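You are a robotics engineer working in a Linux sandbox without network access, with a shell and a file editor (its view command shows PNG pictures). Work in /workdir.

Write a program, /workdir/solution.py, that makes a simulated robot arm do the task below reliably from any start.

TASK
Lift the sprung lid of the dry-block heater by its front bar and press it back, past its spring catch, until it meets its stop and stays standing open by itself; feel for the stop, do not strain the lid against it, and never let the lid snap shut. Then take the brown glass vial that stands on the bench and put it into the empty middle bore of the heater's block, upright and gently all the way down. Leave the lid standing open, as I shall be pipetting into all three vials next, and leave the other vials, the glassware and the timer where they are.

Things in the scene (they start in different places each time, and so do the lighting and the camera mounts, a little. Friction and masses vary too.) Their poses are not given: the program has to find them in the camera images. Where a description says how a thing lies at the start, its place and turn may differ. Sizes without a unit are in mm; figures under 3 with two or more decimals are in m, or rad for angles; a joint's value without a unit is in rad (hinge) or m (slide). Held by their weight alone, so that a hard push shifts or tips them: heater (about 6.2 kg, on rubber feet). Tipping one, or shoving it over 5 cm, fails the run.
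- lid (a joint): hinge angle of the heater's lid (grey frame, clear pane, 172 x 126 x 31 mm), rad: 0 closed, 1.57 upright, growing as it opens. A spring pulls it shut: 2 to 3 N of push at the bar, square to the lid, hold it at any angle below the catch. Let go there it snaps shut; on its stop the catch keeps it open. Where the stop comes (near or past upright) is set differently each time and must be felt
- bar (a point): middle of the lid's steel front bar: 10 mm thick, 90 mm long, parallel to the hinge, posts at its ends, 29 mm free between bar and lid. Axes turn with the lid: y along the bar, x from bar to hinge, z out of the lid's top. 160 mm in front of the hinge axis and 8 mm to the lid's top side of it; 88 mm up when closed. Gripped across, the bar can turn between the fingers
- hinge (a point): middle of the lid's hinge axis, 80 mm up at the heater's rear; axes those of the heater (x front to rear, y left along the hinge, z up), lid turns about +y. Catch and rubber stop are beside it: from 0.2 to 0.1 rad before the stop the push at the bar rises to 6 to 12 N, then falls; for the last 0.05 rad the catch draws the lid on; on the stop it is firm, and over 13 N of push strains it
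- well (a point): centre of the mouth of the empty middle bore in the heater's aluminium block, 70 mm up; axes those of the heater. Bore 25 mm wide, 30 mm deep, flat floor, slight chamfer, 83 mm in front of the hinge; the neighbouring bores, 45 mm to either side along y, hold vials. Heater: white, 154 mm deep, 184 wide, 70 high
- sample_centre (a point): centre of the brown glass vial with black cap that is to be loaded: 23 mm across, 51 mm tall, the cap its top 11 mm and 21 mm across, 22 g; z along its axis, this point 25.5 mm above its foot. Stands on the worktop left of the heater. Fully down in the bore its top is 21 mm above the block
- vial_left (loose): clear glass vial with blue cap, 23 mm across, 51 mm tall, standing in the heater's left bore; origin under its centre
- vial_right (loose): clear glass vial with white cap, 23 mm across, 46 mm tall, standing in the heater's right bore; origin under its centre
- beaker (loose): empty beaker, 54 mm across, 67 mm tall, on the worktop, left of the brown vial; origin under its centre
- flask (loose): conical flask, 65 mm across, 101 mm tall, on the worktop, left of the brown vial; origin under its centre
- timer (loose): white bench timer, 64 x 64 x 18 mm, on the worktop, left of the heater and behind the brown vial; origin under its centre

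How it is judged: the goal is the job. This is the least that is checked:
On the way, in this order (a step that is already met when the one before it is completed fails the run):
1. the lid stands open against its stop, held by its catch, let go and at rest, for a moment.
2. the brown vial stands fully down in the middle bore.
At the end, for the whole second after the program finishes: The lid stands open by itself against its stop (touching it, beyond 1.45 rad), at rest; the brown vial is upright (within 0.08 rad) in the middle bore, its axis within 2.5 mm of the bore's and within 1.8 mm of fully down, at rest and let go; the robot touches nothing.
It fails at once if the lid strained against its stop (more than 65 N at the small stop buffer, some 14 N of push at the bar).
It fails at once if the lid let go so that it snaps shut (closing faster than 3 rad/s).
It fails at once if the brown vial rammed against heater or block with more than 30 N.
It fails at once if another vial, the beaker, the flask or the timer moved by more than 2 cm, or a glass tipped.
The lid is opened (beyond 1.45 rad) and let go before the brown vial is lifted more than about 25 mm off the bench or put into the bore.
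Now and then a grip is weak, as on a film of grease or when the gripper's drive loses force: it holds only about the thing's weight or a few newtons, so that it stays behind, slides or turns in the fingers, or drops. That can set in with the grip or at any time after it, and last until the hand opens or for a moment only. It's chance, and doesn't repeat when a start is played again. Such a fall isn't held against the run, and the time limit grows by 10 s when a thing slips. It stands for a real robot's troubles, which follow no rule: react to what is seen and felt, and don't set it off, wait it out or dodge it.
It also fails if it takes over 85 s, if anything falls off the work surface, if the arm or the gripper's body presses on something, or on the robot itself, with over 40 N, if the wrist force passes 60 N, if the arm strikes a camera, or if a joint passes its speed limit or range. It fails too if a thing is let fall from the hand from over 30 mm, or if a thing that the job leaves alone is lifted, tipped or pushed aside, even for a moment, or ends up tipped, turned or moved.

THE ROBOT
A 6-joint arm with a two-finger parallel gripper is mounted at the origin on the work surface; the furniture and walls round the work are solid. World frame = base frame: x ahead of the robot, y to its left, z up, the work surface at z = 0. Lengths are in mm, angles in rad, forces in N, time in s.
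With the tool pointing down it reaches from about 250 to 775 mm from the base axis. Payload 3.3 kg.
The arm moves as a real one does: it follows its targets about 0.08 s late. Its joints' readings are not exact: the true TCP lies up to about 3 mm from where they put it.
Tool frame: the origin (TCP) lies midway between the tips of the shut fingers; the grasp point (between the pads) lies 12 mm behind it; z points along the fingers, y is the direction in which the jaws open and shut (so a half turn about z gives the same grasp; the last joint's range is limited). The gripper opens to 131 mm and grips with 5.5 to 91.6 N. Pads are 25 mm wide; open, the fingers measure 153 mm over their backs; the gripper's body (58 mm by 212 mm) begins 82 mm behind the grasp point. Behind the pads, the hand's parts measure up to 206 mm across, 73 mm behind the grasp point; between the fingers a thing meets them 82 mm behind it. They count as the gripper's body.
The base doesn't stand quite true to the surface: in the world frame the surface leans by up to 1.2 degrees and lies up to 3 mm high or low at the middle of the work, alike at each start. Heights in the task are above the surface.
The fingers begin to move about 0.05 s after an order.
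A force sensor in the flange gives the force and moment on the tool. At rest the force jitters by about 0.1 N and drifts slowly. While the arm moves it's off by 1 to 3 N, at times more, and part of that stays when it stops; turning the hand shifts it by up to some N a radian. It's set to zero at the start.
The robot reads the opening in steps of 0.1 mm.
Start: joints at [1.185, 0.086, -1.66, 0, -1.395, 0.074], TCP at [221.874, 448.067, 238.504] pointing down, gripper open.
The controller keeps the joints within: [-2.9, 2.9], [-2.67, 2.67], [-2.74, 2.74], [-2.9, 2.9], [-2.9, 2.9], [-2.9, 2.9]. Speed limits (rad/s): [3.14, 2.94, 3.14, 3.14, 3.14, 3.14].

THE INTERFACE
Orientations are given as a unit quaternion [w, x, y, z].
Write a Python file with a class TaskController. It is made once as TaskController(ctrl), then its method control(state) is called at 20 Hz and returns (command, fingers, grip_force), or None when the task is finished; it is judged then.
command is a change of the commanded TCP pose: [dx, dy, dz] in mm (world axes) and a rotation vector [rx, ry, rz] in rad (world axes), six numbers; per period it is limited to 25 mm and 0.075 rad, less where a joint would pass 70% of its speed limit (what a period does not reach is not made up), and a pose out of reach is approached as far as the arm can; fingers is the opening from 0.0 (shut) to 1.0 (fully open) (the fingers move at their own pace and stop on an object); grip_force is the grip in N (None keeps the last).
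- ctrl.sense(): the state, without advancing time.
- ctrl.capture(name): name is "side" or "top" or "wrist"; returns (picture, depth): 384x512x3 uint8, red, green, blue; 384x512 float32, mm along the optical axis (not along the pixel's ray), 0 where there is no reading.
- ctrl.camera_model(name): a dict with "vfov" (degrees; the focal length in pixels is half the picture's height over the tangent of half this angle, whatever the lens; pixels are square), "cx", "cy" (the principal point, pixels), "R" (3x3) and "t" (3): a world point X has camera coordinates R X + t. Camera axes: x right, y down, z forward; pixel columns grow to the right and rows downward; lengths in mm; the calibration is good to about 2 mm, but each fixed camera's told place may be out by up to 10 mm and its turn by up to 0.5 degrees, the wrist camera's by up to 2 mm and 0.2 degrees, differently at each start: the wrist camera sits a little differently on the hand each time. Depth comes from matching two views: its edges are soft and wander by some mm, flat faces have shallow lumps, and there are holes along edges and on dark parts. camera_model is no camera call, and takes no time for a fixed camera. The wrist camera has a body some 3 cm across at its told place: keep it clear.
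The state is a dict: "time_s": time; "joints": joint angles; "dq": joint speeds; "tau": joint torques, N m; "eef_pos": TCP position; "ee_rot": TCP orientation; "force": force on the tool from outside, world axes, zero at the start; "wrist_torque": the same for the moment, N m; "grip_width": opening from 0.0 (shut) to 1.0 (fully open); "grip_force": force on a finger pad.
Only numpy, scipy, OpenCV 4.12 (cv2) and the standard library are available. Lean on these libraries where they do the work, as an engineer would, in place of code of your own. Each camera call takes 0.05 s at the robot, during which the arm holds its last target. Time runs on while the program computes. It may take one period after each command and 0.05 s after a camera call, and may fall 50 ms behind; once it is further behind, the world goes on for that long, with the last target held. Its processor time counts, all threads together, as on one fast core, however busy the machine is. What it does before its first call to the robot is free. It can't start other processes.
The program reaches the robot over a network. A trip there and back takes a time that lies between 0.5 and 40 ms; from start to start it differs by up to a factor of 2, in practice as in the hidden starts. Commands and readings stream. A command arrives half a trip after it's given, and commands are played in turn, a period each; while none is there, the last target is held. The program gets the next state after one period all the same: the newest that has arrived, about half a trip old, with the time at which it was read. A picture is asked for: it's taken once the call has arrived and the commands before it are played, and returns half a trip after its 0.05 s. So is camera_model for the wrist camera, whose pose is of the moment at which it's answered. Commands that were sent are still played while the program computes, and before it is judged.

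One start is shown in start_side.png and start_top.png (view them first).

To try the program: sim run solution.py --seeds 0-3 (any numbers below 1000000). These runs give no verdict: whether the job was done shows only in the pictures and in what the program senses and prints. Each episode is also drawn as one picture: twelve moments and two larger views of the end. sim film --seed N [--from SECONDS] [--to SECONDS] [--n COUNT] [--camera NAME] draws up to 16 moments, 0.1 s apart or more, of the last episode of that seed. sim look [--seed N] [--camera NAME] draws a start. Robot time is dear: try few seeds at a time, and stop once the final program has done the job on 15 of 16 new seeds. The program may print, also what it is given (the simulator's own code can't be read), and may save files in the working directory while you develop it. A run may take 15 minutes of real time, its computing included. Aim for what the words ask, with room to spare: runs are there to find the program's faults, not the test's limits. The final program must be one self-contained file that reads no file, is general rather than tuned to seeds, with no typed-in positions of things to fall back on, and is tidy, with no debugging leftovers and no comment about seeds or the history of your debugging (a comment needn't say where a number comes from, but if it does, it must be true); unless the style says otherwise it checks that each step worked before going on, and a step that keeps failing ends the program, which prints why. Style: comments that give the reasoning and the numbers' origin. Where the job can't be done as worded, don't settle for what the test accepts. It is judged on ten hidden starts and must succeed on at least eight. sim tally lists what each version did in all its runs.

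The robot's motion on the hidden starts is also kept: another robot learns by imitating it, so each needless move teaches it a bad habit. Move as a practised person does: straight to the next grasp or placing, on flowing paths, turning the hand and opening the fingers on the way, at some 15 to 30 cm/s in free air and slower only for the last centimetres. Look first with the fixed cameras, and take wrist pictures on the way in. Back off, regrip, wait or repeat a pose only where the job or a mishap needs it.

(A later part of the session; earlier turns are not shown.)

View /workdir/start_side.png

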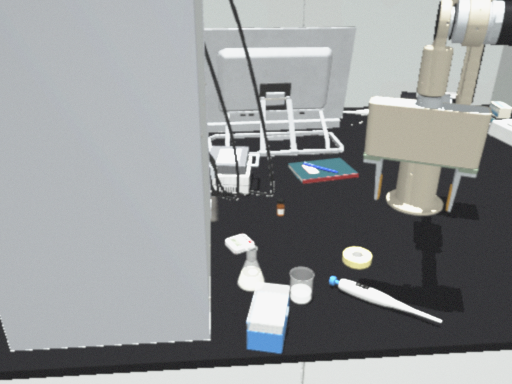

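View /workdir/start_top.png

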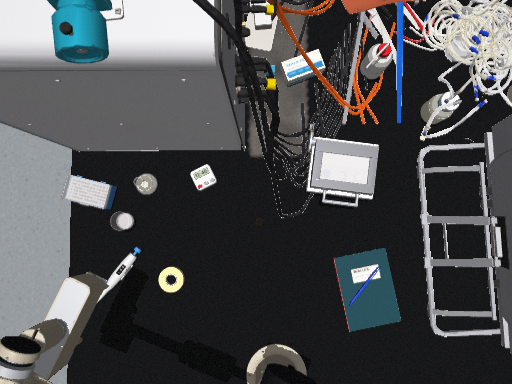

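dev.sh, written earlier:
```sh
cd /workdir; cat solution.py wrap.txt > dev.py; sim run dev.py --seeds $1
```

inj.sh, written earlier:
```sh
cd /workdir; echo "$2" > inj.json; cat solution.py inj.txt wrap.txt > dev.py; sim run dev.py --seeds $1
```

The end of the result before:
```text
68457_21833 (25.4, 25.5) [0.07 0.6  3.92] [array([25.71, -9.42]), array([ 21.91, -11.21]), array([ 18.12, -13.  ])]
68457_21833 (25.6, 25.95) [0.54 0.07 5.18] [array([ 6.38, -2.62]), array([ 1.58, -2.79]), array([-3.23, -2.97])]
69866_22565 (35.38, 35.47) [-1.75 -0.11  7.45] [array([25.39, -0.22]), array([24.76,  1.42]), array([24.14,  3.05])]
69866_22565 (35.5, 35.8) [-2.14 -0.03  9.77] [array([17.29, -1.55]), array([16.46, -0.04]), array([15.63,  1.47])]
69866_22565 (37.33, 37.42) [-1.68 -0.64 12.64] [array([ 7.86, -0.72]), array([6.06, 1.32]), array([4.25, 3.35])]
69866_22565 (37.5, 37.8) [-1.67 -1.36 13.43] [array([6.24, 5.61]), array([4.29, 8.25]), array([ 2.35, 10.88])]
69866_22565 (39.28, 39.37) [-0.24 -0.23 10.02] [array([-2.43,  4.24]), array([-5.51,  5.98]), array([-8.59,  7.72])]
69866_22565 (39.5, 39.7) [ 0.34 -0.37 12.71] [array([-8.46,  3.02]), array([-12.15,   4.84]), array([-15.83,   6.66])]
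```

```bash
cd /workdir && cat -n solution.py | sed -n 1,420p
```

```bash
cd /workdir && cat -n solution.py | sed -n '420,$p'
```

```bash
cd /workdir && cat wrap.txt inj.txt inj.sh dev.sh show.py; sim tally
```

```text
     1	"""Open the dry-block heater's lid to its stop, then load the brown vial into the middle bore.
     2	
     3	The fixed cameras place heater and vial to a centimetre or two. A wrist picture on the way
     4	in to each grasp or placing brings that to a millimetre, and touch does the rest.
     5	
     6	The job is one generator that yields a command per control period. A hand pose is six numbers:
     7	the TCP (mm) and an attitude (rad), which is a spin about the vertical and then a lean, given as
     8	a horizontal rotation vector. Unlike quaternions, these say which way round a half turn goes.
     9	"""
    10	import cv2
    11	import numpy as np
    12	from scipy.optimize import least_squares
    13	from scipy.spatial.transform import Rotation
    14	
    15	cv2.setNumThreads(1)        # the processor time of all threads counts against the period
    16	
    17	UP = np.array([0.0, 0.0, 1.0])
    18	
    19	# The robot, from its description.
    20	DT = 0.05
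    21	JAW_SPAN = 131.0
    22	PAD_DEPTH = 12.0            # grasp point behind the TCP
    23	NEAREST, FARTHEST = 250.0, 775.0
    24	FINGER_SIDE = 10.4          # tool x of the fingers' sides, the mean of six camera mountings
    25	SENSOR_DEPTH = 223.0        # force sensor behind the TCP, from moment over force at the bar
    26	
    27	# The heater, from its description. Points are relative to the hinge, in the heater's axes.
    28	HINGE_HEIGHT = 80.0
    29	BAR = np.array([-160.0, 0.0, 8.0])
    30	WELL = np.array([-83.0, 0.0, -10.0])
    31	BORE_DEPTH = 30.0
    32	LID_DEPTH, LID_WIDTH = 126.0, 172.0
    33	LID_TOP = 24.0              # measured in wrist depth pictures
    34	
    35	# The vial, from its description.
    36	VIAL_HEIGHT, VIAL_RADIUS = 51.0, 11.5
    37	CAP_HEIGHT, CAP_RADIUS = 11.0, 10.5
    38	
    39	# Only the top 21 mm of a seated vial show, so it is held by its cap, with the fingertips just
    40	# clear of the wider glass. The hand leans back, which puts the wrist camera straight above the
    41	# vial and keeps camera and gripper body away from the open lid and from whatever is behind.
    42	HOLD_HEIGHT = 42.0
    43	VIAL_TILT = 0.3
    44	LYING_TILT = 0.45           # over the cap of a fallen vial; little enough to reach from any side
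    45	
    46	# Grips. The bar has to turn between the pads, so it is held lightly.
    47	BAR_GRIP, VIAL_GRIP, HARD_GRIP = 10.0, 25.0, 70.0
    48	BAR_CAGE = 12.0             # an opening that leaves the 10 mm bar loose but unable to escape
    49	
    50	MM_PER_RAD = 200.0          # a turn counts as this much path: 300 mm/s is the 1.5 rad/s allowed
    51	WEIGHT = np.array([1, 1, 1, MM_PER_RAD, MM_PER_RAD, MM_PER_RAD])
    52	CRUISE, ACCEL = 280.0, 600.0
    53	ATTEMPTS = 4
    54	
    55	
    56	class Mishap(Exception):
    57	    """A step did not work. It is tried again; the job ends if it keeps failing."""
    58	
    59	
    60	# ---------------------------------------------------------------- poses and paths
    61	
    62	def unit(v):
    63	    return v / np.linalg.norm(v)
    64	
    65	
    66	def heading(angle):
    67	    return np.array([np.cos(angle), np.sin(angle), 0.0])
    68	
    69	
    70	def attitude(spin, toward, tilt, up=UP):
    71	    """Tool x at azimuth `spin`; the fingers point `tilt` off the downward normal, to `toward`."""
    72	    lean = tilt * heading(toward - np.pi / 2) + np.cross(UP, up)
    73	    return np.array([spin, lean[0], lean[1]])
    74	
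    75	
    76	def rotation(att):
    77	    return Rotation.from_rotvec([att[1], att[2], 0]) * Rotation.from_euler("xz", [np.pi, att[0]])
    78	
    79	
    80	def tool_rotation(state):
    81	    return Rotation.from_quat(state["ee_rot"], scalar_first=True)
    82	
    83	
    84	def shifted(pose, offset):
    85	    return np.r_[pose[:3] + offset, pose[3:]]
    86	
    87	
    88	def rounded(points):
    89	    """The polyline with its corners rounded into parabolas, in steps of about 2 mm."""
    90	    curve = [points[:1]]
    91	    u = np.linspace(0, 1, 300)[:, None]
    92	    for i in range(1, len(points) - 1):
    93	        back, ahead = points[i - 1] - points[i], points[i + 1] - points[i]
    94	        back, ahead = back * (0.7 if i == 1 else 0.5), ahead * (0.7 if i == len(points) - 2 else 0.5)
    95	        curve.append(points[i] + (1 - u) ** 2 * back + u ** 2 * ahead)
    96	    curve = np.vstack(curve + [points[-1:]])
    97	    length = np.r_[0, np.cumsum(np.linalg.norm(np.diff(curve, axis=0), axis=1))]
    98	    s = np.linspace(0, length[-1], int(length[-1] / 2) + 4)
    99	    return s, np.column_stack([np.interp(s, length, column) for column in curve.T])
   100	
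   101	
   102	def timed(points, speed, first_speed, last_speed):
   103	    """One point per period along the rounded path, within limits of speed and acceleration."""
   104	    s, path = rounded(points)
   105	    bend = np.linalg.norm(np.diff(path, 2, axis=0), axis=1) / s[1] ** 2
   106	    v2 = np.r_[first_speed ** 2, np.minimum(speed ** 2, 1.5 * ACCEL / (bend + 1e-9)), last_speed ** 2]
   107	    v2 = np.minimum(v2, (max(last_speed, 15) + 5 * (s[-1] - s)) ** 2)   # a hard stop overshoots
   108	    ramp = 2 * ACCEL * s
   109	    v2 = np.minimum(np.minimum.accumulate(v2 - ramp) + ramp,
   110	                    np.minimum.accumulate((v2 + ramp)[::-1])[::-1] - ramp)
   111	    v = np.sqrt(np.maximum(v2, 1.0))
   112	    t = np.r_[0, np.cumsum(2 * s[1] / (v[1:] + v[:-1]))]
   113	    ticks = np.linspace(0, t[-1], max(round(t[-1] / DT), 1) + 1)[1:]
   114	    return np.column_stack([np.interp(ticks, t, column) for column in path.T])
   115	
   116	
   117	# ---------------------------------------------------------------- seeing
   118	
   119	class View:
   120	    """A picture with the world point of every pixel."""
   121	
   122	    def __init__(self, picture, depth, model):
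   123	        self.picture, self.depth, self.valid = picture, depth, depth > 0
   124	        self.focal = depth.shape[0] / 2 / np.tan(np.radians(model["vfov"]) / 2)
   125	        self.centre = np.array([model["cx"], model["cy"]])
   126	        self.R = np.asarray(model["R"])
   127	        self.eye = -self.R.T @ model["t"]
   128	        rows, cols = np.indices(depth.shape)
   129	        local = np.dstack([cols - self.centre[0], rows - self.centre[1], np.full(depth.shape, self.focal)])
   130	        local *= depth[..., None] / self.focal
   131	        self.points = (local.reshape(-1, 3) @ self.R + self.eye).reshape(local.shape)
   132	
   133	    def cloud(self, stride=1):
   134	        return self.points[::stride, ::stride][self.valid[::stride, ::stride]]
   135	
   136	    def project(self, points):
   137	        local = (points - self.eye) @ self.R.T
   138	        return self.centre + self.focal * local[..., :2] / local[..., 2:]
   139	
   140	
   141	class Plane:
   142	    """The nearly level plane within `reach` of z = `level` that holds the most points. A plain
   143	    fit would lean towards low clutter, so it starts from the best of many sampled triples."""
   144	
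   145	    def __init__(self, points, level, reach, band):
   146	        points = points[np.abs(points[:, 2] - level) < reach]
   147	        if len(points) < 100:
   148	            raise Mishap("no flat surface in the picture where one should be")
   149	        points = points[::len(points) // 2000 + 1]
   150	        design, z = np.c_[points[:, :2], np.ones(len(points))], points[:, 2]
   151	        triples = np.random.default_rng(0).integers(len(points), size=(150, 3))
   152	        trials = (np.linalg.pinv(design[triples]) @ z[triples][..., None])[..., 0]
   153	        votes = (np.abs(trials @ design.T - z) < band).sum(axis=1)
   154	        self.coef = trials[np.argmax(votes * (np.hypot(*trials[:, :2].T) < 0.04))]   # 1.2 degrees and the errors
   155	        for _ in range(3):
   156	            near = np.abs(design @ self.coef - z) < band
   157	            self.coef = np.linalg.lstsq(design[near], z[near], rcond=None)[0]
   158	        self.up = unit(np.r_[-self.coef[:2], 1])
   159	
   160	    def height(self, points):
   161	        return points[..., 2] - points[..., :2] @ self.coef[:2] - self.coef[2]
   162	
   163	    def below(self, point):
   164	        return point - self.height(point) * self.up
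   165	
   166	
   167	def find_bench(view):
   168	    """Every picture gets its own bench plane, so that heights are free of that camera's error."""
   169	    points = view.cloud(5)
   170	    band = max(1.5, view.eye[2] / 300)          # depth noise: 0.7 mm at the wrist, 2 mm from above
   171	    return Plane(points[np.hypot(points[:, 0], points[:, 1]) < FARTHEST], 0.0, 25, band)
   172	
   173	
   174	class Heater:
   175	    """The heater's frame, placed by the middle of the closed lid's bar."""
   176	
   177	    def __init__(self, bar, yaw, up):
   178	        self.yaw, self.up = yaw, up
   179	        self.y = unit(np.cross(up, heading(yaw)))
   180	        self.x = np.cross(self.y, up)
   181	        self.axes = np.array([self.x, self.y, up])
   182	        self.hinge = bar - BAR @ self.axes
   183	
   184	    def world(self, local):
   185	        return self.hinge + np.asarray(local) @ self.axes
   186	
   187	    def local(self, points):
   188	        return (points - self.hinge) @ self.axes.T
   189	
   190	    def bar(self, angle):
   191	        return self.world(Rotation.from_euler("y", angle).apply(BAR))
   192	
   193	
   194	def find_heater(view, bench):
   195	    """From above, the closed lid is the one light rectangle of its size and height."""
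   196	    level = np.abs(bench.height(view.points) - HINGE_HEIGHT - LID_TOP) < 15
   197	    level &= view.valid & (view.picture.min(axis=2) > 50)
   198	    mask = cv2.morphologyEx(level.astype(np.uint8), cv2.MORPH_CLOSE, np.ones((3, 3)))
   199	    mask = cv2.morphologyEx(mask, cv2.MORPH_OPEN, cv2.getStructuringElement(cv2.MORPH_ELLIPSE, (9, 9)))
   200	    count, labels = cv2.connectedComponents(mask)
   201	    best, least_misfit = None, 70.0
   202	    for label in range(1, count):
   203	        points = view.points[(labels == label) & level]
   204	        if len(points) < 200:
   205	            continue
   206	        centre, size, degrees = cv2.minAreaRect(points[:, :2].astype(np.float32))
   207	        misfit = abs(max(size) - LID_WIDTH) + abs(min(size) - LID_DEPTH)
   208	        if misfit < least_misfit:
   209	            best, least_misfit = (np.r_[centre, 0], np.radians(degrees + 90 * (size[0] > size[1]))), misfit
   210	    if best is None:
   211	        raise Mishap("the top camera shows no heater with a closed lid")
   212	    centre, yaw = best
   213	    rear = heading(yaw) * np.sign(heading(yaw) @ centre)    # the bar is on the robot's side
   214	    bar = bench.below(centre) + (BAR[0] + LID_DEPTH / 2) * rear + (HINGE_HEIGHT + BAR[2]) * bench.up
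   215	    return Heater(bar, np.arctan2(rear[1], rear[0]), bench.up)
   216	
   217	
   218	def lid_distance(local):
   219	    """Distance from the surface of the closed lid's bar, posts and frame."""
   220	    x, y, z = local[:, 0], np.abs(local[:, 1]), local[:, 2]
   221	    bar = np.sqrt((x - BAR[0]) ** 2 + np.maximum(y - 45, 0) ** 2 + (z - BAR[2]) ** 2) - 5
   222	    post = np.sqrt(np.maximum(BAR[0] - x, 0) ** 2 + (y - 45) ** 2 + (z - BAR[2]) ** 2) - 4.5
   223	    sides = np.c_[-LID_DEPTH - x, y - LID_WIDTH / 2, z - LID_TOP]
   224	    frame = np.linalg.norm(np.maximum(sides, 0), axis=1) + np.minimum(sides.max(axis=1), 0)
   225	    return np.minimum(np.minimum(bar, post), frame)
   226	
   227	
   228	def fit_heater(view, guess):
   229	    """Fit bar, posts and the lid's front to a wrist picture."""
   230	    bench = find_bench(view)
   231	    points = view.cloud(2)
   232	    points = points[np.abs(bench.height(points) - 96) < 16]     # above the housing, up to the lid
   233	    guess = Heater(bench.below(guess.bar(0)) + (HINGE_HEIGHT + BAR[2]) * bench.up, guess.yaw, bench.up)
   234	
   235	    # The guess may be out by the width of the gap behind the bar, so start from the lid's
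   236	    # front edge and the middle of what sticks out before it.
   237	    local = guess.local(points)
   238	    local = local[(np.abs(local[:, 0] + LID_DEPTH) < 80) & (np.abs(local[:, 1]) < 85)]
   239	    top = local[(np.abs(local[:, 2] - LID_TOP) < 4) & (np.abs(local[:, 1]) < 40)]
   240	    if len(top) < 100:
   241	        raise Mishap("the wrist camera does not see the closed lid")
   242	    edge = np.percentile(top[:, 0], 3)
   243	    handle = local[(local[:, 0] < edge - 15) & (np.abs(local[:, 2] - BAR[2] - 3) < 6)]
   244	    if len(handle) < 30:
   245	        raise Mishap("the wrist camera does not see the bar")
   246	    x = np.r_[guess.world(BAR + [edge + LID_DEPTH, np.percentile(handle[:, 1], [3, 97]).mean(), 0]), guess.yaw]
   247	
   248	    for scale in (4, 1):
   249	        local = Heater(x[:3], x[3], bench.up).local(points)
   250	        front = points[(np.abs(local[:, 0] + 145) < 33) & (np.abs(local[:, 1]) < 100)]
   251	        front = front[::len(front) // 600 + 1]
   252	        fit = least_squares(lambda x: lid_distance(Heater(x[:3], x[3], bench.up).local(front)), x,
   253	                            loss="cauchy", f_scale=scale, x_scale=[1, 1, 1, 0.01], xtol=1e-5, max_nfev=15)
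   254	        x = fit.x
   255	    heater = Heater(x[:3], x[3], bench.up)
   256	    on_bar = (heater.local(front)[:, 0] < BAR[0] + 6) & (np.abs(fit.fun) < 1.5)
   257	    if on_bar.sum() < 25 or np.median(np.abs(fit.fun)) > 1.2:
   258	        raise Mishap("the wrist picture does not fit the lid")
   259	    return heater
   260	
   261	
   262	def brown(view):
   263	    """Brown glass; the hue band stops short of the red and the yellow things on the bench."""
   264	    return cv2.inRange(cv2.cvtColor(view.picture, cv2.COLOR_RGB2HSV), (7, 110, 35), (19, 255, 255)) > 0
   265	
   266	
   267	def brown_spots(view, bench):
   268	    """(area in mm^2, place on the bench) of each vial-sized brown patch low down within reach."""
   269	    mask = brown(view)
   270	    count, labels, stats, _ = cv2.connectedComponentsWithStats(cv2.dilate(mask.astype(np.uint8), np.ones((3, 3))))
   271	    spots = []
   272	    for label in range(1, count):
   273	        col, row, width, height, _ = stats[label]
   274	        box = np.s_[row:row + height, col:col + width]
   275	        own = (labels[box] == label) & mask[box] & view.valid[box]
   276	        if own.sum() < 4:
   277	            continue
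   278	        point = np.median(view.points[box][own], axis=0)
   279	        pixel = np.median(view.depth[box][own]) / view.focal
   280	        if ((max(width, height) - 2) * pixel < 65 and -15 < bench.height(point) < VIAL_HEIGHT
   281	                and NEAREST < np.hypot(*point[:2]) < FARTHEST):
   282	            spots.append((own.sum() * pixel ** 2, bench.below(point)))
   283	    return spots
   284	
   285	
   286	def disc_centre(points, start, reach):
   287	    """The middle and the size of the vial-wide cluster of points within `reach` of `start`."""
   288	    centre = start
   289	    for radius in (reach, 20, 15, 14, 14):
   290	        members = points[np.linalg.norm(points[:, :2] - centre[:2], axis=1) < radius]
   291	        if len(members) < 20:
   292	            return None, 0
   293	        centre = np.median(members, axis=0) if radius == reach else members.mean(axis=0)
   294	    return centre, len(members)
   295	
   296	
   297	def find_cap(view, support, height, guess, reach):
   298	    """The middle of a cap's top `height` above the support, or None. The black cap hardly
   299	    shows against the bench in colour, but in depth it is a level disc."""
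   300	    points = view.points[view.valid & (np.abs(support.height(view.points) - height) < 2.5)]
   301	    centre, count = disc_centre(points, guess, reach)
   302	    if centre is None:
   303	        return None
   304	    area = count * (np.linalg.norm(centre - view.eye) / view.focal) ** 2
   305	    return centre if 0.4 < area / (np.pi * CAP_RADIUS ** 2) < 1.4 else None
   306	
   307	
   308	def find_lying_vial(view, support, guess):
   309	    """The foot's centre and the azimuth from foot to cap of a vial on its side, or None."""
   310	    height = support.height(view.points)
   311	    raised = view.valid & (height > VIAL_RADIUS + 1) & (height < 2 * VIAL_RADIUS + 4)
   312	    raised &= np.linalg.norm(view.points[..., :2] - guess[:2], axis=2) < 65
   313	    glass = raised & brown(view)
   314	    if glass.sum() < 20:
   315	        return None
   316	    # Glass and label make one patch, 40 by 23 mm; the cap is at the end where more stands up.
   317	    body = (glass | raised & (view.picture.max(axis=2) > 130)).astype(np.uint8)
   318	    _, labels = cv2.connectedComponents(cv2.morphologyEx(body, cv2.MORPH_CLOSE, np.ones((5, 5))))
   319	    points = view.points[raised & (labels == np.bincount(labels[glass]).argmax())]
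   320	    centre, size, degrees = cv2.minAreaRect(points[:, :2].astype(np.float32))
   321	    if not (30 < max(size) < 56 and 14 < min(size) < 30):
   322	        return None
   323	    centre, azimuth = np.r_[centre, 0], np.radians(degrees + 90 * (size[0] < size[1]))
   324	    points = view.points[raised] - centre
   325	    along = points[np.abs(points @ heading(azimuth + np.pi / 2)) < 6] @ heading(azimuth)
   326	    along = along[np.abs(along) < 36]
   327	    first, last = np.percentile(along, [1, 99])
   328	    dark = (view.points[raised & (body == 0)] - centre)
   329	    dark = dark[(np.abs(dark @ heading(azimuth + np.pi / 2)) < 6) & (np.abs(dark @ heading(azimuth)) < 33)]
   330	    if len(dark) < 10:
   331	        return None
   332	    if np.median(dark @ heading(azimuth)) < 0:
   333	        azimuth, first = azimuth + np.pi, -last
   334	    return support.below(centre + first * heading(azimuth)) + VIAL_RADIUS * support.up, azimuth
   335	
   336	
   337	def ring_samples(view, rings):
   338	    """Log brightness, which makes an edge count the same in sun and in shadow, at world points."""
   339	    shade = np.log(cv2.cvtColor(view.picture, cv2.COLOR_RGB2GRAY).astype(np.float32) + 10)
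   340	    return [cv2.remap(shade, view.project(ring).astype(np.float32), None, cv2.INTER_LINEAR) for ring in rings]
   341	
   342	
   343	def circle(heater):
   344	    angles = np.linspace(0, 2 * np.pi, 64, endpoint=False)
   345	    return np.c_[np.cos(angles), np.sin(angles)] @ heater.axes[:2]
   346	
   347	
   348	def find_block(view, heater):
   349	    points = view.cloud(2)
   350	    local = heater.local(points)
   351	    block = Plane(points[(np.abs(local[:, 0] - WELL[0]) < 50) & (np.abs(local[:, 1]) < 85)],
   352	                  heater.world(WELL)[2], 8, 1.5)
   353	    if block.up @ heater.up < np.cos(0.04) or abs(block.height(heater.world(WELL))) > 6:
   354	        raise Mishap("the wrist camera does not see the heater's block")
   355	    return block
   356	
   357	
   358	def find_well(view, heater):
   359	    """The centre of the empty bore's mouth and the block's normal."""
   360	    block = find_block(view, heater)
   361	    height = block.height(view.points)
   362	    deep = view.valid & (height < -8) & (height > -BORE_DEPTH - 5)
   363	    rays = view.points[deep] - view.eye         # back along the line of sight, to the mouth
   364	    mouth = view.points[deep] - rays * (height[deep] / (rays @ block.up))[:, None]
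   365	    centre, _ = disc_centre(mouth, heater.world(WELL), 24)
   366	    if centre is None:
   367	        raise Mishap("the wrist camera does not see the empty bore")
   368	    # Depth edges wander by a millimetre, which is all the play there is. The chamfer's outer
   369	    # edge (radius 13.7 mm in the pictures) is sharp: a step with plain metal outside it.
   370	    steps = np.linspace(-2.5, 2.5, 21)
   371	    centres = centre + np.stack(np.meshgrid(steps, steps), axis=-1).reshape(-1, 2) @ heater.axes[:2]
   372	    inside, outside, beyond = ring_samples(view, [centres[:, None] + r * circle(heater) for r in (13.2, 14.3, 15.4)])
   373	    score = (np.minimum(np.abs(inside - outside), 0.08) - np.minimum(np.abs(outside - beyond), 0.08)).mean(axis=1)
   374	    if score.max() > 0.01:
   375	        centre = centres[score > 0.9 * score.max()].mean(axis=0)
   376	    return centre, block.up
   377	
   378	
   379	def find_held_cap(view, tcp, heater):
   380	    """The top of the cap in the hand, whose jaws close along the heater's y. The pads centre
   381	    it that way; its height comes from depth and its place along the pads from its outline."""
   382	    expected = tcp + (VIAL_HEIGHT - HOLD_HEIGHT) * heater.up
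   383	    local = (view.points[view.valid & (view.picture.max(axis=2) < 140)] - expected) @ heater.axes.T
   384	    local = local[(np.abs(local[:, 0]) < 20) & (np.abs(local[:, 1]) < 7) & (np.abs(local[:, 2]) < 12)]
   385	    if len(local) < 100:
   386	        raise Mishap("the wrist camera does not see the cap between the fingers")
   387	    level = np.median(local[:, 2])
   388	    along = np.percentile(local[np.abs(local[:, 2] - level) < 2.5, 0], [4, 96]).mean()
   389	    centres = expected + level * heater.up + np.outer(along + np.linspace(-2.5, 2.5, 21), heater.x)
   390	    outward = circle(heater)
   391	    outward = outward[np.abs(outward @ heater.y) < 0.6]          # the arcs that no finger hides
   392	    inside, outside = ring_samples(view, [centres[:, None] + (CAP_RADIUS + d) * outward for d in (-0.8, 0.4)])
   393	    score = np.clip(outside - inside, 0, 0.5).mean(axis=1)
   394	    return centres[score >= 0.95 * score.max()].mean(axis=0)
   395	
   396	
   397	def crowding(points, pose, margin):
   398	    """How many of the points lie within `margin` of the gripper's body, wrist or camera."""
   399	    x, y, z = rotation(pose[3:]).inv().apply(points - pose[:3]).T
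   400	    body = (np.abs(x) < 29 + margin) & (np.abs(y) < 106 + margin) & (z < margin - 85)
   401	    wrist = (np.hypot(x - 20, y) < 65 + margin) & (z < margin - 170)
   402	    return np.sum((body | wrist) & (z > -350))
   403	
   404	
   405	# ---------------------------------------------------------------- the robot
   406	
   407	class Robot:
   408	    """Motion, fingers and cameras. Methods that take time are generators of commands."""
   409	
   410	    def __init__(self, ctrl):
   411	        self.ctrl = ctrl
   412	        self.state = ctrl.sense()
   413	        self.fingers, self.grip, self.stride = JAW_SPAN, BAR_GRIP, np.zeros(6)
   414	        tool = tool_rotation(self.state)
   415	        x = tool.apply([1, 0, 0])
   416	        self.pose = np.r_[self.tcp, np.arctan2(x[1], x[0]), 0, 0]
   417	        # The wrist camera's place on the hand is read once, while the arm stands still.
   418	        self.lens = ctrl.camera_model("wrist")
   419	        self.camera_turn = self.lens["R"] @ tool.as_matrix()
   420	        self.camera_place = tool.inv().apply(-self.lens["R"].T @ self.lens["t"] - self.tcp)
```

```text
   420	        self.camera_place = tool.inv().apply(-self.lens["R"].T @ self.lens["t"] - self.tcp)
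   421	
   422	    def calibrate_camera(self):
   423	        """The camera's told place is out by up to 2 mm, enough to tip the vial as the jaws close.
   424	        The open fingers show by how much: their pads face each other across y = 0."""
   425	        view, tcp = self.look_from_wrist()
   426	        x, y, z = tool_rotation(self.state).inv().apply(view.cloud() - tcp).T
   427	        fingers = (z > -32) & (z < -8) & (np.abs(np.abs(y) - self.width / 2) < 7)
   428	        left, right = (y[fingers & (np.abs(x) < 7) & (side * y > 0)] for side in (-1, 1))
   429	        if min(len(left), len(right)) < 50:
   430	            raise Mishap("the wrist camera does not see the fingers")
   431	        middle = (np.median(left) + np.median(right)) / 2
   432	        sides = x[fingers & (x > 5) & (x < 20) & (np.abs(y - middle) > self.width / 2 + 2)]
   433	        self.camera_place -= [np.median(sides) - FINGER_SIDE, middle, 0]
   434	
   435	    @property
   436	    def tcp(self):
   437	        return self.state["eef_pos"]
   438	
   439	    @property
   440	    def force(self):
   441	        return self.state["force"]
   442	
   443	    @property
   444	    def width(self):
   445	        return self.state["grip_width"] * JAW_SPAN
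   446	
   447	    @property
   448	    def pad_force(self):
   449	        """The mean of the two pads' forces."""
   450	        return self.state["grip_force"]
   451	
   452	    def step(self, pose):
   453	        turn = rotation(pose[3:]) * rotation(self.pose[3:]).inv()
   454	        command = np.r_[pose[:3] - self.pose[:3], turn.as_rotvec()]
   455	        self.stride, self.pose = pose - self.pose, np.array(pose)
   456	        return command
   457	
   458	    def hold(self, seconds):
   459	        for _ in range(round(seconds / DT)):
   460	            yield self.step(self.pose)
   461	
   462	    def move(self, *poses, speed=CRUISE, last_speed=0.0, check=None):
   463	        """Sweep past the poses to the last one; on a bump, back away the way the hand came."""
   464	        points = [self.pose * WEIGHT]
   465	        for pose in poses:
   466	            if np.linalg.norm(pose * WEIGHT - points[-1]) > 0.01:
   467	                points.append(pose * WEIGHT)
   468	        if len(points) < 2:
   469	            return
   470	        free, trail = self.force, [self.pose]
   471	        for pose in timed(np.array(points), speed, np.linalg.norm(self.stride * WEIGHT) / DT, last_speed) / WEIGHT:
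   472	            if np.linalg.norm(self.force - free) > 15:      # motion alone reads up to some 6 N
   473	                for earlier in trail[-2:-8:-1]:
   474	                    yield self.step(earlier)
   475	                raise Mishap("the hand bumped into something")
   476	            if check:
   477	                check()
   478	            trail.append(pose)
   479	            yield self.step(pose)
   480	
   481	    def brake(self):
   482	        """Come to rest, and take the arm's word for where it is if it has not kept up."""
   483	        stride = self.stride
   484	        for share in (0.75, 0.5, 0.25, 0, 0, 0, 0):
   485	            yield self.step(self.pose + share * stride)
   486	        if np.linalg.norm(self.tcp - self.pose[:3]) > 12:
   487	            self.pose[:3] = self.tcp
   488	
   489	    def touch_down(self, height):
   490	        """Lower the TCP to about `height`, until what the hand holds meets something firm."""
   491	        yield from self.move(np.r_[self.pose[:2], min(height + 8, self.pose[2]), self.pose[3:]], last_speed=15)
   492	        yield from self.hold(0.1)
   493	        free = self.force
   494	        while self.pose[2] > height - 6 and (self.force - free)[2] < 2.5:
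   495	            yield self.step(shifted(self.pose, -12 * DT * UP))
   496	
   497	    def feel(self):
   498	        """Force and moment, averaged over a quarter of a second at rest."""
   499	        readings = []
   500	        for _ in range(5):
   501	            yield from self.hold(DT)
   502	            readings.append(np.r_[self.force, self.state["wrist_torque"] * 1000])
   503	        return np.mean(readings, axis=0)
   504	
   505	    def close(self, grip):
   506	        """Close the fingers until they have met something, or each other."""
   507	        self.fingers, self.grip = 0.0, grip
   508	        yield from self.hold(0.2)
   509	        for _ in range(20):
   510	            width = self.width
   511	            yield from self.hold(DT)
   512	            if abs(width - self.width) < 0.3:
   513	                return
   514	
   515	    def open(self, width, pace=JAW_SPAN):
   516	        """Open the fingers by `pace` mm a period, and wait until they are nearly there."""
   517	        self.fingers = self.width
   518	        for _ in range(25):
   519	            self.fingers = min(self.fingers + pace, width)
   520	            if self.width > width - 3:
   521	                break
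   522	            yield from self.hold(DT)
   523	        self.fingers = width
   524	
   525	    def look(self, name):
   526	        return View(*self.ctrl.capture(name), self.ctrl.camera_model(name))
   527	
   528	    def look_from_wrist(self):
   529	        """A wrist picture, which may be taken on the move, and the TCP at that moment.
   530	        Comparing moving with still pictures puts the exposure 0.054 s before the next state."""
   531	        before = self.state
   532	        picture, depth = self.ctrl.capture("wrist")
   533	        after = self.state = self.ctrl.sense()
   534	        share = 1 - 0.054 / max(after["time_s"] - before["time_s"], 0.054)
   535	        tcp = before["eef_pos"] + share * (after["eef_pos"] - before["eef_pos"])
   536	        turn = (tool_rotation(after) * tool_rotation(before).inv()).as_rotvec()
   537	        tool = Rotation.from_rotvec(share * turn) * tool_rotation(before)
   538	        R = self.camera_turn @ tool.as_matrix().T
   539	        return View(picture, depth, dict(self.lens, R=R, t=-R @ (tcp + tool.apply(self.camera_place)))), tcp
   540	
   541	
   542	# ---------------------------------------------------------------- the job
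   543	
   544	class TaskController:
   545	    def __init__(self, ctrl):
   546	        self.robot = Robot(ctrl)
   547	        self.script = self.job()
   548	        self.lid_angle = 0.0
   549	
   550	    def control(self, state):
   551	        robot = self.robot
   552	        robot.state = state
   553	        try:
   554	            return next(self.script), robot.fingers / JAW_SPAN, robot.grip
   555	        except StopIteration:
   556	            self.say("done: the lid stands open and the vial is seated")
   557	        except Mishap as reason:
   558	            self.say(f"giving up: {reason}")
   559	        return None
   560	
   561	    def say(self, text):
   562	        print(f"{self.robot.state['time_s']:5.1f} s  {text}")
   563	
   564	    def job(self):
   565	        way = yield from self.persist(self.survey, self.pause, None)
   566	        way = yield from self.persist(self.open_lid, self.recover_lid, way)
   567	        yield from self.persist(self.load_vial, self.recover_vial, way)
   568	
   569	    def persist(self, work, recover, way):
   570	        """Do a piece of work that starts by sweeping along `way`. After a mishap, `recover`
   571	        restores order and gives the way in for the next try."""
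   572	        for attempt in range(ATTEMPTS):
   573	            try:
   574	                if attempt:
   575	                    yield from self.robot.brake()
   576	                    way = yield from recover()
   577	                return (yield from work(way))
   578	            except Mishap as mishap:
   579	                if attempt == ATTEMPTS - 1:
   580	                    raise
   581	                self.say(f"mishap: {mishap}")
   582	
   583	    def pause(self):
   584	        yield from self.robot.hold(0.1)
   585	
   586	    def survey(self, _):
   587	        """Find heater, vial and obstacles before moving; gives the way to the heater."""
   588	        robot = self.robot
   589	        robot.calibrate_camera()
   590	        views = robot.look("top"), robot.look("side")
   591	        benches = [find_bench(view) for view in views]
   592	        self.heater = find_heater(views[0], benches[0])
   593	        self.vial = self.best_spot(views, benches)
   594	
   595	        # Whatever stands on or hangs over the bench, with z as the height above it.
   596	        clouds = [np.c_[view.cloud()[:, :2], bench.height(view.cloud())] for view, bench in zip(views, benches)]
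   597	        points = np.vstack(clouds)
   598	        self.things = points[(points[:, 2] > 9) & (points[:, 2] < 400) & (np.hypot(*points[:, :2].T) < FARTHEST)]
   599	        # Cables hang between heater and vial. The hand crosses in a lane in front of them.
   600	        x, y, z = self.things.T
   601	        hanging = np.sort(x[(z > 130) & (x > robot.tcp[0] + 130) & (y > self.heater.hinge[1]) & (y < self.vial[1] + 100)])
   602	        self.lane = hanging[1] - 45 if len(hanging) > 1 else FARTHEST
   603	
   604	        # Swing round the base rather than cut the chord, which would fold the elbow up.
   605	        end = self.bar_pose(0, 180)
   606	        middle = (robot.pose + end) / 2
   607	        middle[:2] = unit(middle[:2]) * 380
   608	        return [middle, end]
   609	        yield
   610	
   611	    def best_spot(self, views, benches):
   612	        spots = [spot for view, bench in zip(views, benches) for spot in brown_spots(view, bench)]
   613	        if not spots:
   614	            raise Mishap("no camera shows the brown vial")
   615	        return max(spots, key=lambda spot: spot[0])[1] * [1, 1, 0]
   616	
   617	    def crossing(self, start, end):
   618	        """Two poses between `start` and `end` that keep to the lane."""
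   619	        poses = [start + share * (end - start) for share in (0.25, 0.75)]
   620	        return [np.r_[min(pose[0], self.lane), pose[1:]] for pose in poses]
   621	
   622	    # ---- the lid
   623	
   624	    def bar_pose(self, angle, back=0.0):
   625	        """The jaws across the bar, `back` mm short of it, with the camera on the side away from
   626	        the cables. The hand starts leaning, so that one finger is under the bar, and rights
   627	        itself as the lid rises, so that this finger presses it through the catch squarely."""
   628	        heater = self.heater
   629	        att = attitude(heater.yaw - np.pi / 2, heater.yaw, np.interp(angle, [0.4, 1.25], [0.6, 0.15]), heater.up)
   630	        return np.r_[heater.bar(angle) + (PAD_DEPTH - back) * rotation(att).apply(UP), att]
   631	
   632	    def open_lid(self, way):
   633	        robot = self.robot
   634	        free = yield from self.grip_bar(way)
   635	        give = yield from self.lift_lid(free)
   636	        yield from self.press_lid_home(give)
   637	
   638	        # The lid is springy on its stop: open gradually, and check that it stays behind.
   639	        yield from robot.open(28.0, pace=2.5)
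   640	        yield from robot.hold(0.1)
   641	        if robot.pad_force > 0.3:
   642	            raise Mishap("the lid does not stay open by itself")
   643	        heater = self.heater
   644	        front = np.r_[heater.world([-170, 0, 180]), attitude(heater.yaw - 0.4, heater.yaw, VIAL_TILT)]
   645	        return [self.bar_pose(self.lid_angle, 50), front]
   646	
   647	    def grip_bar(self, way):
   648	        """Returns the wrist's reading with the hand still free."""
   649	        robot = self.robot
   650	        robot.fingers, robot.grip = 28.0, VIAL_GRIP     # the rear finger then fits behind the bar
   651	        yield from robot.move(*way, self.bar_pose(0, 120), speed=320, last_speed=100)
   652	        view, _ = robot.look_from_wrist()
   653	        yield from robot.move(self.bar_pose(0, 110), speed=100, last_speed=100)
   654	        self.heater = fit_heater(view, self.heater)
   655	        yield from robot.move(self.bar_pose(0, 60), self.bar_pose(0), speed=150)
   656	        yield from robot.hold(DT)
   657	        free = robot.force
   658	        yield from robot.close(BAR_GRIP)
   659	        if not 7 < robot.width < 14:
   660	            raise Mishap(f"the fingers closed to {robot.width:.1f} mm, not on the bar")
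   661	        return free
   662	
   663	    def swing(self, rate, give):
   664	        """One period along the bar's arc, at a rate that tends to `rate` (rad/s)."""
   665	        self.lid_rate += np.clip(rate - self.lid_rate, -0.2, 0.1)
   666	        self.lid_angle += self.lid_rate * DT
   667	        radial = unit(self.heater.bar(self.lid_angle) - self.heater.hinge)
   668	        return self.robot.step(shifted(self.bar_pose(self.lid_angle), give * radial))
   669	
   670	    def lift_lid(self, free):
   671	        """Lift with the bar clamped, until it rests on the lower finger without friction's help.
   672	        Returns how far the hand has given way along the radius, to spare the hinge."""
   673	        robot, give, self.lid_rate = self.robot, 0.0, 0.0
   674	        while self.lid_angle < 0.55:
   675	            if robot.width < 6 or robot.width > 18:
   676	                raise Mishap("the bar slipped in the fingers")
   677	            if robot.pad_force < BAR_GRIP / 2:
   678	                robot.grip = HARD_GRIP
   679	            pull = (robot.force - free) @ unit(self.heater.bar(self.lid_angle) - self.heater.hinge)
   680	            give = np.clip(give + 0.04 * (pull - np.clip(pull, -3, 3)), -2.5, 2.5)
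   681	            yield self.swing(0.9, give)
   682	        return give
   683	
   684	    def press_lid_home(self, give):
   685	        """Push through the catch with the bar loose between the pads. One pad then bears the
   686	        whole push and reads it without the wrist sensor's drift: some 2 N for the spring,
   687	        6 to 12 N on the catch, nothing once the catch draws the lid on, then the stop."""
   688	        robot, heater = self.robot, self.heater
   689	        robot.fingers = BAR_CAGE
   690	        peak, slack = 0.0, 0
   691	        while slack == 0 or peak < 4:
   692	            push = 2 * robot.pad_force if robot.width > BAR_CAGE - 1 else 2.0
   693	            if robot.width > BAR_CAGE - 1:
   694	                robot.grip = HARD_GRIP                  # now only holds the fingers in place
   695	            if self.lid_angle > 1.2:                    # a stop past 1.45 has its catch past 1.25
   696	                peak = max(peak, push)
   697	            slack = slack + 1 if push < max(0.4, 0.2 * peak) else 0
   698	            if slack > 5 or robot.width > BAR_CAGE + 6:
   699	                raise Mishap("the bar slipped in the fingers")
   700	            if push > 15 or self.lid_angle > 2.3:
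   701	                raise Mishap("the lid does not pass its catch")
< truncated lines 283-326 >
...745	
   746	        robot, heater = self.robot, self.heater
   747	        yield from robot.open(31.0)                     # leaves 7 mm to the neighbouring caps
   748	        above = shifted(robot.pose, 30 * UP)
   749	        yield from robot.move(above, shifted(above, 35 * UP - 30 * heater.x), speed=180)
   750	        if not self.is_seated(robot.look_from_wrist()[0]):
   751	            raise Mishap("the vial is not down in the bore")
   752	
   753	    def is_seated(self, view):
   754	        block, well = find_block(view, self.heater), self.heater.world(WELL)
   755	        cap = find_cap(view, block, VIAL_HEIGHT - BORE_DEPTH, well, 22)
   756	        return cap is not None and abs(block.height(cap) - VIAL_HEIGHT + BORE_DEPTH) < 1.5
   757	
   758	    def on_heater(self, point, margin=0.0):
   759	        """Whether the point is over the housing: 154 by 184 mm, its front 140 mm before the hinge."""
   760	        x, y, _ = self.heater.local(point)
   761	        return abs(x + 63) < 77 + margin and abs(y) < 92 + margin
   762	
   763	    def support(self, view, point):
   764	        return find_block(view, self.heater) if self.on_heater(point) else find_bench(view)
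   765	
   766	    def viewpoint(self):
   767	        """Where the wrist camera has the vial in plain view, 45 mm ahead of the fingers. The hand
   768	        is turned as it will be at the heater, unless its body would come near something."""
   769	        near = self.things[np.linalg.norm(self.things[:, :2] - self.vial[:2], axis=1) < 200]
   770	        floor = self.heater.world(WELL)[2] if self.on_heater(self.vial) else 0.0
   771	
   772	        def cost(spin):
   773	            pose = np.r_[self.vial[:2], floor + HOLD_HEIGHT, attitude(spin, spin, VIAL_TILT)]
   774	            return crowding(near, pose, 20) + 40 * abs(spin - self.heater.yaw)
   775	
   776	        spin = self.heater.yaw if floor else min(np.r_[self.heater.yaw, np.linspace(-0.4, 0.4, 9)], key=cost)
   777	        return np.r_[self.vial[:2] - 45 * heading(spin)[:2], floor + 140, attitude(spin, spin, VIAL_TILT)]
   778	
   779	    def grasp_pose(self, view, guess, reach):
   780	        support = self.support(view, guess)
   781	        cap = find_cap(view, support, VIAL_HEIGHT, guess, reach)
   782	        if cap is None:
   783	            raise Mishap("the wrist camera does not see the vial standing there")
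   784	        spin = self.robot.pose[3]
   785	        return np.r_[cap - (VIAL_HEIGHT - HOLD_HEIGHT) * support.up, attitude(spin, spin, VIAL_TILT, support.up)]
   786	
   787	    def grip_vial(self, way):
   788	        robot, over = self.robot, self.viewpoint()
   789	        start, high = ([robot.pose] + way)[-1], shifted(over, 40 * UP)
   790	        if np.linalg.norm(start[:2] - over[:2]) > 120:
   791	            way = way + self.crossing(start, high) + [high]
   792	        yield from robot.move(*way, over, last_speed=60)
   793	        robot.fingers, robot.grip = 42.0, VIAL_GRIP
   794	        view, _ = robot.look_from_wrist()
   795	        yield from robot.move(shifted(over, -6 * UP), speed=60, last_speed=60)
   796	        grasp = self.grasp_pose(view, self.vial, 40)
   797	        first = grasp
   798	
   799	        # A finger that arrives early tips the vial, and the grip would keep it tipped, so a
   800	        # second picture from close by centres the jaws.
   801	        yield from robot.move(shifted(grasp, 50 * UP), shifted(grasp, 14 * UP), speed=170, last_speed=25)
   802	        yield from robot.move(shifted(grasp, 11 * UP), speed=25, last_speed=25)
   803	        view, _ = robot.look_from_wrist()
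   804	        yield from robot.move(shifted(grasp, 10 * UP), speed=25, last_speed=25)
   805	        grasp = self.grasp_pose(view, grasp[:3], 20)
   806	        print("second look", grasp - first)
   807	        self.vial = grasp[:3] * [1, 1, 0]
   808	        yield from robot.move(grasp, speed=60)
   809	        yield from robot.hold(0.1)
   810	        yield from robot.close(VIAL_GRIP)
   811	        print("width", robot.width, robot.tcp - grasp[:3])
   812	        self.grasp = grasp
   813	        self.check_hold()
   814	
   815	    def check_hold(self):
   816	        robot = self.robot
   817	        if not 17 < robot.width < 26:
   818	            raise Mishap("the vial is not between the fingers")
   819	        if robot.pad_force < VIAL_GRIP / 2:
   820	            robot.grip = HARD_GRIP
   821	            # Over the heater the bore is the nearest place to put it.
   822	            if not self.on_heater(robot.tcp, 60):
   823	                raise Mishap("the grip on the vial is weak")
   824	
   825	    def carry_vial(self):
   826	        """Bring the vial to the mouth of the bore, coming in from the front. On the way in, one
   827	        picture shows both bore and held cap, so camera and joint errors cancel."""
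   828	        robot, heater = self.robot, self.heater
   829	        hover = np.r_[heater.world(WELL + [-42, 0, HOLD_HEIGHT + 28]), attitude(heater.yaw, heater.yaw, VIAL_TILT, heater.up)]
   830	        lifted, front = shifted(robot.pose, 70 * UP), shifted(hover, -60 * heater.x + 15 * UP)
   831	        way = [lifted] if self.on_heater(robot.tcp) else [lifted, *self.crossing(lifted, front), front]
   832	        yield from robot.move(*way, hover, last_speed=20, check=self.check_hold)
   833	        yield from robot.move(shifted(hover, 3 * heater.x), speed=20, last_speed=20, check=self.check_hold)
   834	        view, tcp = robot.look_from_wrist()
   835	        yield from robot.move(shifted(hover, 4 * heater.x), speed=20, last_speed=20, check=self.check_hold)
   836	        well, self.up = find_well(view, heater)
   837	        yield from robot.move(shifted(hover, 5 * heater.x), speed=20, last_speed=20, check=self.check_hold)
   838	        self.foot = find_held_cap(view, tcp, heater) - VIAL_HEIGHT * self.up - tcp
   839	        print("well", heater.local(well) - WELL, "hang", heater.axes @ self.foot)
   840	        self.mouth = np.r_[well - self.foot, hover[3:]]
   841	        yield from robot.move(shifted(self.mouth, 24 * self.up), shifted(self.mouth, 6 * self.up),
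   842	                              speed=80, last_speed=14, check=self.check_hold)
   843	
   844	    def seat_vial(self):
   845	        """Lower the vial to the bore's floor. If it lands on the rim, the wrist's moment tells
   846	        which side of its foot has touched, and it is moved the other way."""
   847	        robot, up = self.robot, self.up
   848	        for _ in range(5):
   849	            depth = yield from self.lower_vial()
   850	            if depth > BORE_DEPTH - 3:
   851	                self.say(f"vial seated, {depth:.1f} mm down")
   852	                return
   853	            yield from robot.hold(0.15)
   854	            pressed = yield from robot.feel()
   855	            yield from robot.move(shifted(robot.pose, 7 * up), speed=60)
   856	            yield from robot.hold(0.25)
   857	            force, moment = np.split(pressed - (yield from robot.feel()), 2)
   858	            arm = SENSOR_DEPTH * tool_rotation(robot.state).apply(UP) + self.foot
   859	            touch = np.cross(up, moment - np.cross(arm, force))
   860	            self.say(f"the vial touched {depth:.1f} mm down; moving it over {touch / force[2]}")
   861	            self.mouth = shifted(self.mouth, -1.5 * unit(touch))
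   862	            yield from robot.move(np.r_[self.mouth[:3] + (robot.pose - self.mouth)[:3] @ up * up, self.mouth[3:]])
   863	        raise Mishap("the vial does not go into the bore")
   864	
   865	    def lower_vial(self):
   866	        """Go down, slowly at the mouth and at the floor and yielding to the bore's wall, until
   867	        something resists. Returns the depth reached."""
   868	        robot, up = self.robot, self.up
   869	        height, free, give = (robot.pose - self.mouth)[:3] @ up, robot.force, np.zeros(3)
   870	        while height > -BORE_DEPTH - 4:                 # any lower and the fingers near the block
   871	            depth = (self.mouth[:3] - robot.tcp) @ up
   872	            if depth < -2.5:
   873	                free = (free + robot.force) / 2         # the sensor's zero, just before contact
   874	            if depth < 8:
   875	                self.check_hold()                       # further in, the bore guides a slipping vial
   876	            force = robot.force - free
   877	            # The chamfer needs a few newtons to steer the vial; the floor needs none.
   878	            if force @ up > (3 if depth > BORE_DEPTH - 3 else 6):
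   879	                break
   880	            side = force - (force @ up) * up
   881	            give += 0.04 * (side - np.clip(side, -1.5, 1.5))
   882	            height -= DT * np.interp(-height, [5, 9, 21, 28, 30], [14, 40, 40, 12, 7])
   883	            yield robot.step(shifted(self.mouth, height * up + give))
   884	        return depth
   885	
   886	    # ---- mishaps with the vial
   887	
   888	    def recover_vial(self):
   889	        """Put the vial down if it is still in the hand, find it, and stand it up if it lies."""
   890	        robot, heater = self.robot, self.heater
   891	        if robot.fingers == 0 and robot.width > 17:
   892	            yield from self.put_vial_down()
   893	        dropped_here = robot.fingers == 0
   894	        yield from robot.open(31.0 if self.on_heater(robot.tcp) else 42.0)
   895	        if dropped_here and np.linalg.norm(robot.tcp[:2] - self.vial[:2]) > 60:
   896	            self.vial = robot.tcp * [1, 1, 0]
   897	
   898	        clear = shifted(robot.pose, -45 * rotation(robot.pose[3:]).apply(UP))
   899	        yield from robot.move(clear, self.viewpoint())
   900	        for _ in range(5):
   901	            yield from robot.hold(0.2)
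   902	            view, _ = robot.look_from_wrist()
   903	            if self.on_heater(self.vial) and self.is_seated(view):
   904	                return None
   905	            support = self.support(view, self.vial)
   906	            cap = find_cap(view, support, VIAL_HEIGHT, self.vial, 40)
   907	            if cap is not None:
   908	                self.vial = cap * [1, 1, 0]
   909	                return []
   910	            lying = find_lying_vial(view, support, self.vial)
   911	            if lying is not None:
   912	                yield from robot.hold(0.3)
   913	                again = find_lying_vial(robot.look_from_wrist()[0], support, lying[0])
   914	                if again is not None and np.linalg.norm(again[0] - lying[0]) < 2:
   915	                    return (yield from self.stand_vial_up(*again))
   916	                self.vial = (again or lying)[0] * [1, 1, 0]     # still rolling: follow it
   917	            else:
   918	                views = view, robot.look("side"), robot.look("top")
   919	                self.vial = self.best_spot(views, [find_bench(view) for view in views])
   920	            over = self.viewpoint()
   921	            high = np.r_[robot.pose[:2], max(robot.pose[2], over[2]), robot.pose[3:]]
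   922	            yield from robot.move(high, *self.crossing(high, np.r_[over[:2], high[2], over[3:]]), over)
   923	        raise Mishap("the vial cannot be found at rest")
   924	
   925	    def put_vial_down(self):
   926	        """Stand the vial on the bench below the hand if there is room, else where it came from."""
   927	        robot, place = self.robot, self.grasp
   928	        below = np.r_[robot.pose[:2], place[2], robot.pose[3:]]
   929	        crowded = np.sum(np.linalg.norm(self.things[:, :2] - below[:2], axis=1) < 45) > 40
   930	        if np.linalg.norm(below[:2] - place[:2]) > 20:
   931	            if crowded or self.on_heater(below[:3], 50) or self.on_heater(place[:3]):
   932	                clear = np.r_[robot.pose[:2], max(robot.pose[2], self.heater.hinge[2] + 70), robot.pose[3:]]
   933	                above = np.r_[place[:2], clear[2], place[3:]]
   934	                yield from robot.move(clear, *self.crossing(clear, above), above, speed=200)
   935	            else:
   936	                place = below
   937	        else:
   938	            place = below
   939	        yield from robot.touch_down(place[2])
   940	        self.vial = place[:3] * [1, 1, 0]
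   941	
   942	    def stand_vial_up(self, foot, azimuth):
   943	        """Take the lying vial across its body with the hand leaning over the cap, swing the hand
   944	        through a quarter turn, and stand the vial on a free part of the bench."""
   945	        robot, hold = self.robot, 27.0
   946	        final_tilt = np.pi / 2 - LYING_TILT
   947	
   948	        # The jaws fit two ways round. With the camera on the foot's side the last joint ends in
   949	        # mid-range, but cannot start there if the cap points away from the base.
   950	        bearing = np.arctan2(foot[1], foot[0])
   951	        azimuth = bearing + (azimuth - bearing + 1.0) % (2 * np.pi) - 1.0
   952	        flip = np.pi * (azimuth - bearing > 1.0)
   953	        att = attitude(azimuth - flip, azimuth, -LYING_TILT)
   954	        grasp = np.r_[foot + hold * heading(azimuth) - 3.5 * UP, att]   # the pads' low corner clears the bench
   955	        back = -rotation(att).apply(UP)
   956	        robot.fingers, robot.grip = 42.0, VIAL_GRIP
   957	        yield from robot.move(shifted(grasp, 110 * UP), shifted(grasp, 50 * UP), grasp, speed=200)
   958	        yield from robot.hold(0.1)
   959	        yield from robot.close(VIAL_GRIP)
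   960	
   961	        def check():
   962	            if not 17 < robot.width < 26:
   963	                raise Mishap("the vial is not between the fingers")
   964	
   965	        def clutter(pose):
   966	            return crowding(self.things, pose, 15) + np.sum(np.linalg.norm(self.things - pose[:3], axis=1) < 70)
   967	
   968	        # Pointing across the line from the base keeps the elbow and the wrist in their ranges.
   969	        across = 0.9
   970	        place = min((np.r_[radius * heading(b) + hold * UP, attitude(b + across - flip, b + across, final_tilt)]
   971	                     for radius in (420, 460) for b in np.linspace(0.2, 0.7, 6)), key=clutter)
   972	        lifted = shifted(grasp, 130 * UP)
   973	        upright = np.r_[place[:2], lifted[2], place[3:]]
   974	        yield from robot.move(lifted, np.r_[(lifted + 3 * upright)[:3] / 4, (3 * lifted + upright)[3:] / 4], upright,
   975	                              shifted(place, 30 * UP), speed=170, last_speed=60, check=check)
   976	        yield from robot.touch_down(place[2])
   977	        yield from robot.open(45.0, pace=4.0)
   978	        self.vial = place[:3] * [1, 1, 0]
   979	        self.say("stood the fallen vial up")
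   980	        clear = shifted(robot.pose, -45 * rotation(place[3:]).apply(UP))
   981	        yield from robot.move(clear, shifted(clear, 110 * UP), self.viewpoint(), speed=170)
   982	        return []
```

```text

import pickle as _pk, time as _tm, traceback as _tb
_Base = TaskController
class TaskController(_Base):
    def __init__(s, ctrl):
        s._log=[]; s._pics=[]; s.note=None
        _Base.__init__(s, ctrl)
        r=s.robot; l0,l1=r.look,r.look_from_wrist
        def look(name): v=l0(name); s._keep(name,v,None); return v
        def lw(): v,t=l1(); s._keep('wrist',v,t); return v,t
        r.look,r.look_from_wrist=look,lw
    def _keep(s,name,v,tcp):
        s._pics.append(dict(name=name,t=s.robot.state['time_s'],picture=v.picture,depth=v.depth,model=dict(vfov=2*np.degrees(np.arctan(192/v.focal)),cx=v.centre[0],cy=v.centre[1],R=v.R,t=-v.R@v.eye),tcp=tcp,heater=(s.heater.bar(0),s.heater.yaw,s.heater.up) if hasattr(s,'heater') else None,vial=getattr(s,'vial',None),width=s.robot.width))
    def control(s, st):
        t=_tm.process_time()
        try: r=_Base.control(s, st)
        except Exception: print(_tb.format_exc()); r=None
        g=s.script; names=[];loc={}
        while g is not None and getattr(g,'gi_frame',None):
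            names.append(g.gi_code.co_name); loc.update({k:(float(v) if not isinstance(v,str) else v) for k,v in g.gi_frame.f_locals.items() if isinstance(v,(float,str,np.floating))}); g=g.gi_yieldfrom
        s._log.append(dict(st,pose=s.robot.pose.copy(),note=s.note,fingers=s.robot.fingers,cpu=_tm.process_time()-t,where='/'.join(names[1:]),loc=loc)); s.note=None
        if r is None:
            key='%d'%(abs(s.robot.ctrl.camera_model('top')['t'][0])*1000)+'_%d'%(_tm.time()%100000)
            _pk.dump((s._log,s._pics),open('/workdir/data/r%s.pkl'%key,'wb')); print('saved r'+key)
        elif '_inject' in globals(): r=_inject(s,r,names,loc)
        return r

def _inject(s,r,names,loc):
    import json
    if not hasattr(s,'_cfg'): s._cfg=json.load(open('/workdir/inj.json')); s._n={}
    c=s._cfg; ro=s.robot
    def fire(k,n):
        s._n[k]=s._n.get(k,0)+1; return s._n[k]<=n
    if 'drop' in c and 'carry_vial' in names and ro.tcp[1]<c['drop'] and ro.tcp[2]>c.get('z',60) and fire('d',2): return r[0],30/131,r[2]
    if 'weak' in c and 'load_vial' in names and 'carry_vial' in names and ro.tcp[1]<c['weak'] and fire('w',3): return r[0],r[1],5.5
    if 'offset' in c and 'carry_vial' in names and hasattr(s,'mouth') and fire('o',1): s.mouth=shifted(s.mouth,np.array(c['offset']))
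    if 'lid' in c and 'press_lid_home' in names and s.lid_angle>c['lid'] and fire('l',4): return r[0],24/131,r[2]
    return r
cd /workdir; echo "$2" > inj.json; cat solution.py inj.txt wrap.txt > dev.py; sim run dev.py --seeds $1
cd /workdir; cat solution.py wrap.txt > dev.py; sim run dev.py --seeds $1
import pickle,sys,glob,os,numpy as np,cv2
np.set_printoptions(suppress=True,precision=2,linewidth=200)
def load(k):
    f=sorted(glob.glob('data/r%s*.pkl'%k),key=os.path.getmtime)[-1];return pickle.load(open(f,'rb'))
def grid(ims,n,out='pics/w.png'):
    ims=list(ims);ims+=[ims[0]*0]*(-len(ims)%n)
    cv2.imwrite(out,np.vstack([np.hstack(ims[i:i+n]) for i in range(0,len(ims),n)]))
if __name__=='__main__':
    log,pics=load(sys.argv[1])
    grid([p['picture'][:,:,::-1] for p in pics],4)
    if len(sys.argv)>2:
      for l in log[::int(sys.argv[4]) if len(sys.argv)>4 else 1]:
        if float(sys.argv[2])<=l['time_s']<=float(sys.argv[3]):
            print('%.2f'%l['time_s'],l['where'],l['eef_pos'].round(1),(l['pose'][:3]-l['eef_pos']).round(1),l['force'].round(1),'w%.1f g%.1f'%(l['grip_width']*131,l['grip_force']),' '.join(x if isinstance(x,str) else '%.3g'%x for x in l['note']) if l['note'] else ' '.join('%s=%s'%(k,v if isinstance(v,str) else '%.3f'%v) for k,v in l['loc'].items() if k in sys.argv[5:]))
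version 1, probe.py: 6 runs, on seeds 0-5; peak wrist force 0 N, highest fall 0 mm, largest shift of a thing to be left alone 0 mm
version 2, explore.py: 1 runs, on seeds 2; peak wrist force 2 N, highest fall 0 mm, largest shift of a thing to be left alone 0 mm
version 3, dev.py: 1 runs, on seeds 2; peak wrist force 26 N, highest fall 0 mm, largest shift of a thing to be left alone 0 mm
version 4, dev.py: 1 runs, on seeds 2; peak wrist force 15 N, highest fall 0 mm, largest shift of a thing to be left alone 0 mm
version 5, dev.py: 1 runs, on seeds 5; peak wrist force 12 N, highest fall 0 mm, largest shift of a thing to be left alone 0 mm
version 6, dev.py: 1 runs, on seeds 5; peak wrist force 50 N, highest fall 0 mm, largest shift of a thing to be left alone 5 mm
version 7, dev.py: 1 runs, on seeds 1; peak wrist force 20 N, highest fall 0 mm, largest shift of a thing to be left alone 0 mm
version 8, dev.py: 1 runs, on seeds 1; peak wrist force 12 N, highest fall 0 mm, largest shift of a thing to be left alone 0 mm
version 9, dev.py: 1 runs, on seeds 4; peak wrist force 26 N, highest fall 50 mm, largest shift of a thing to be left alone 0 mm
version 10, dev.py: 1 runs, on seeds 4; peak wrist force 22 N, highest fall 0 mm, largest shift of a thing to be left alone 0 mm
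The program as it stands hasn't run.
```

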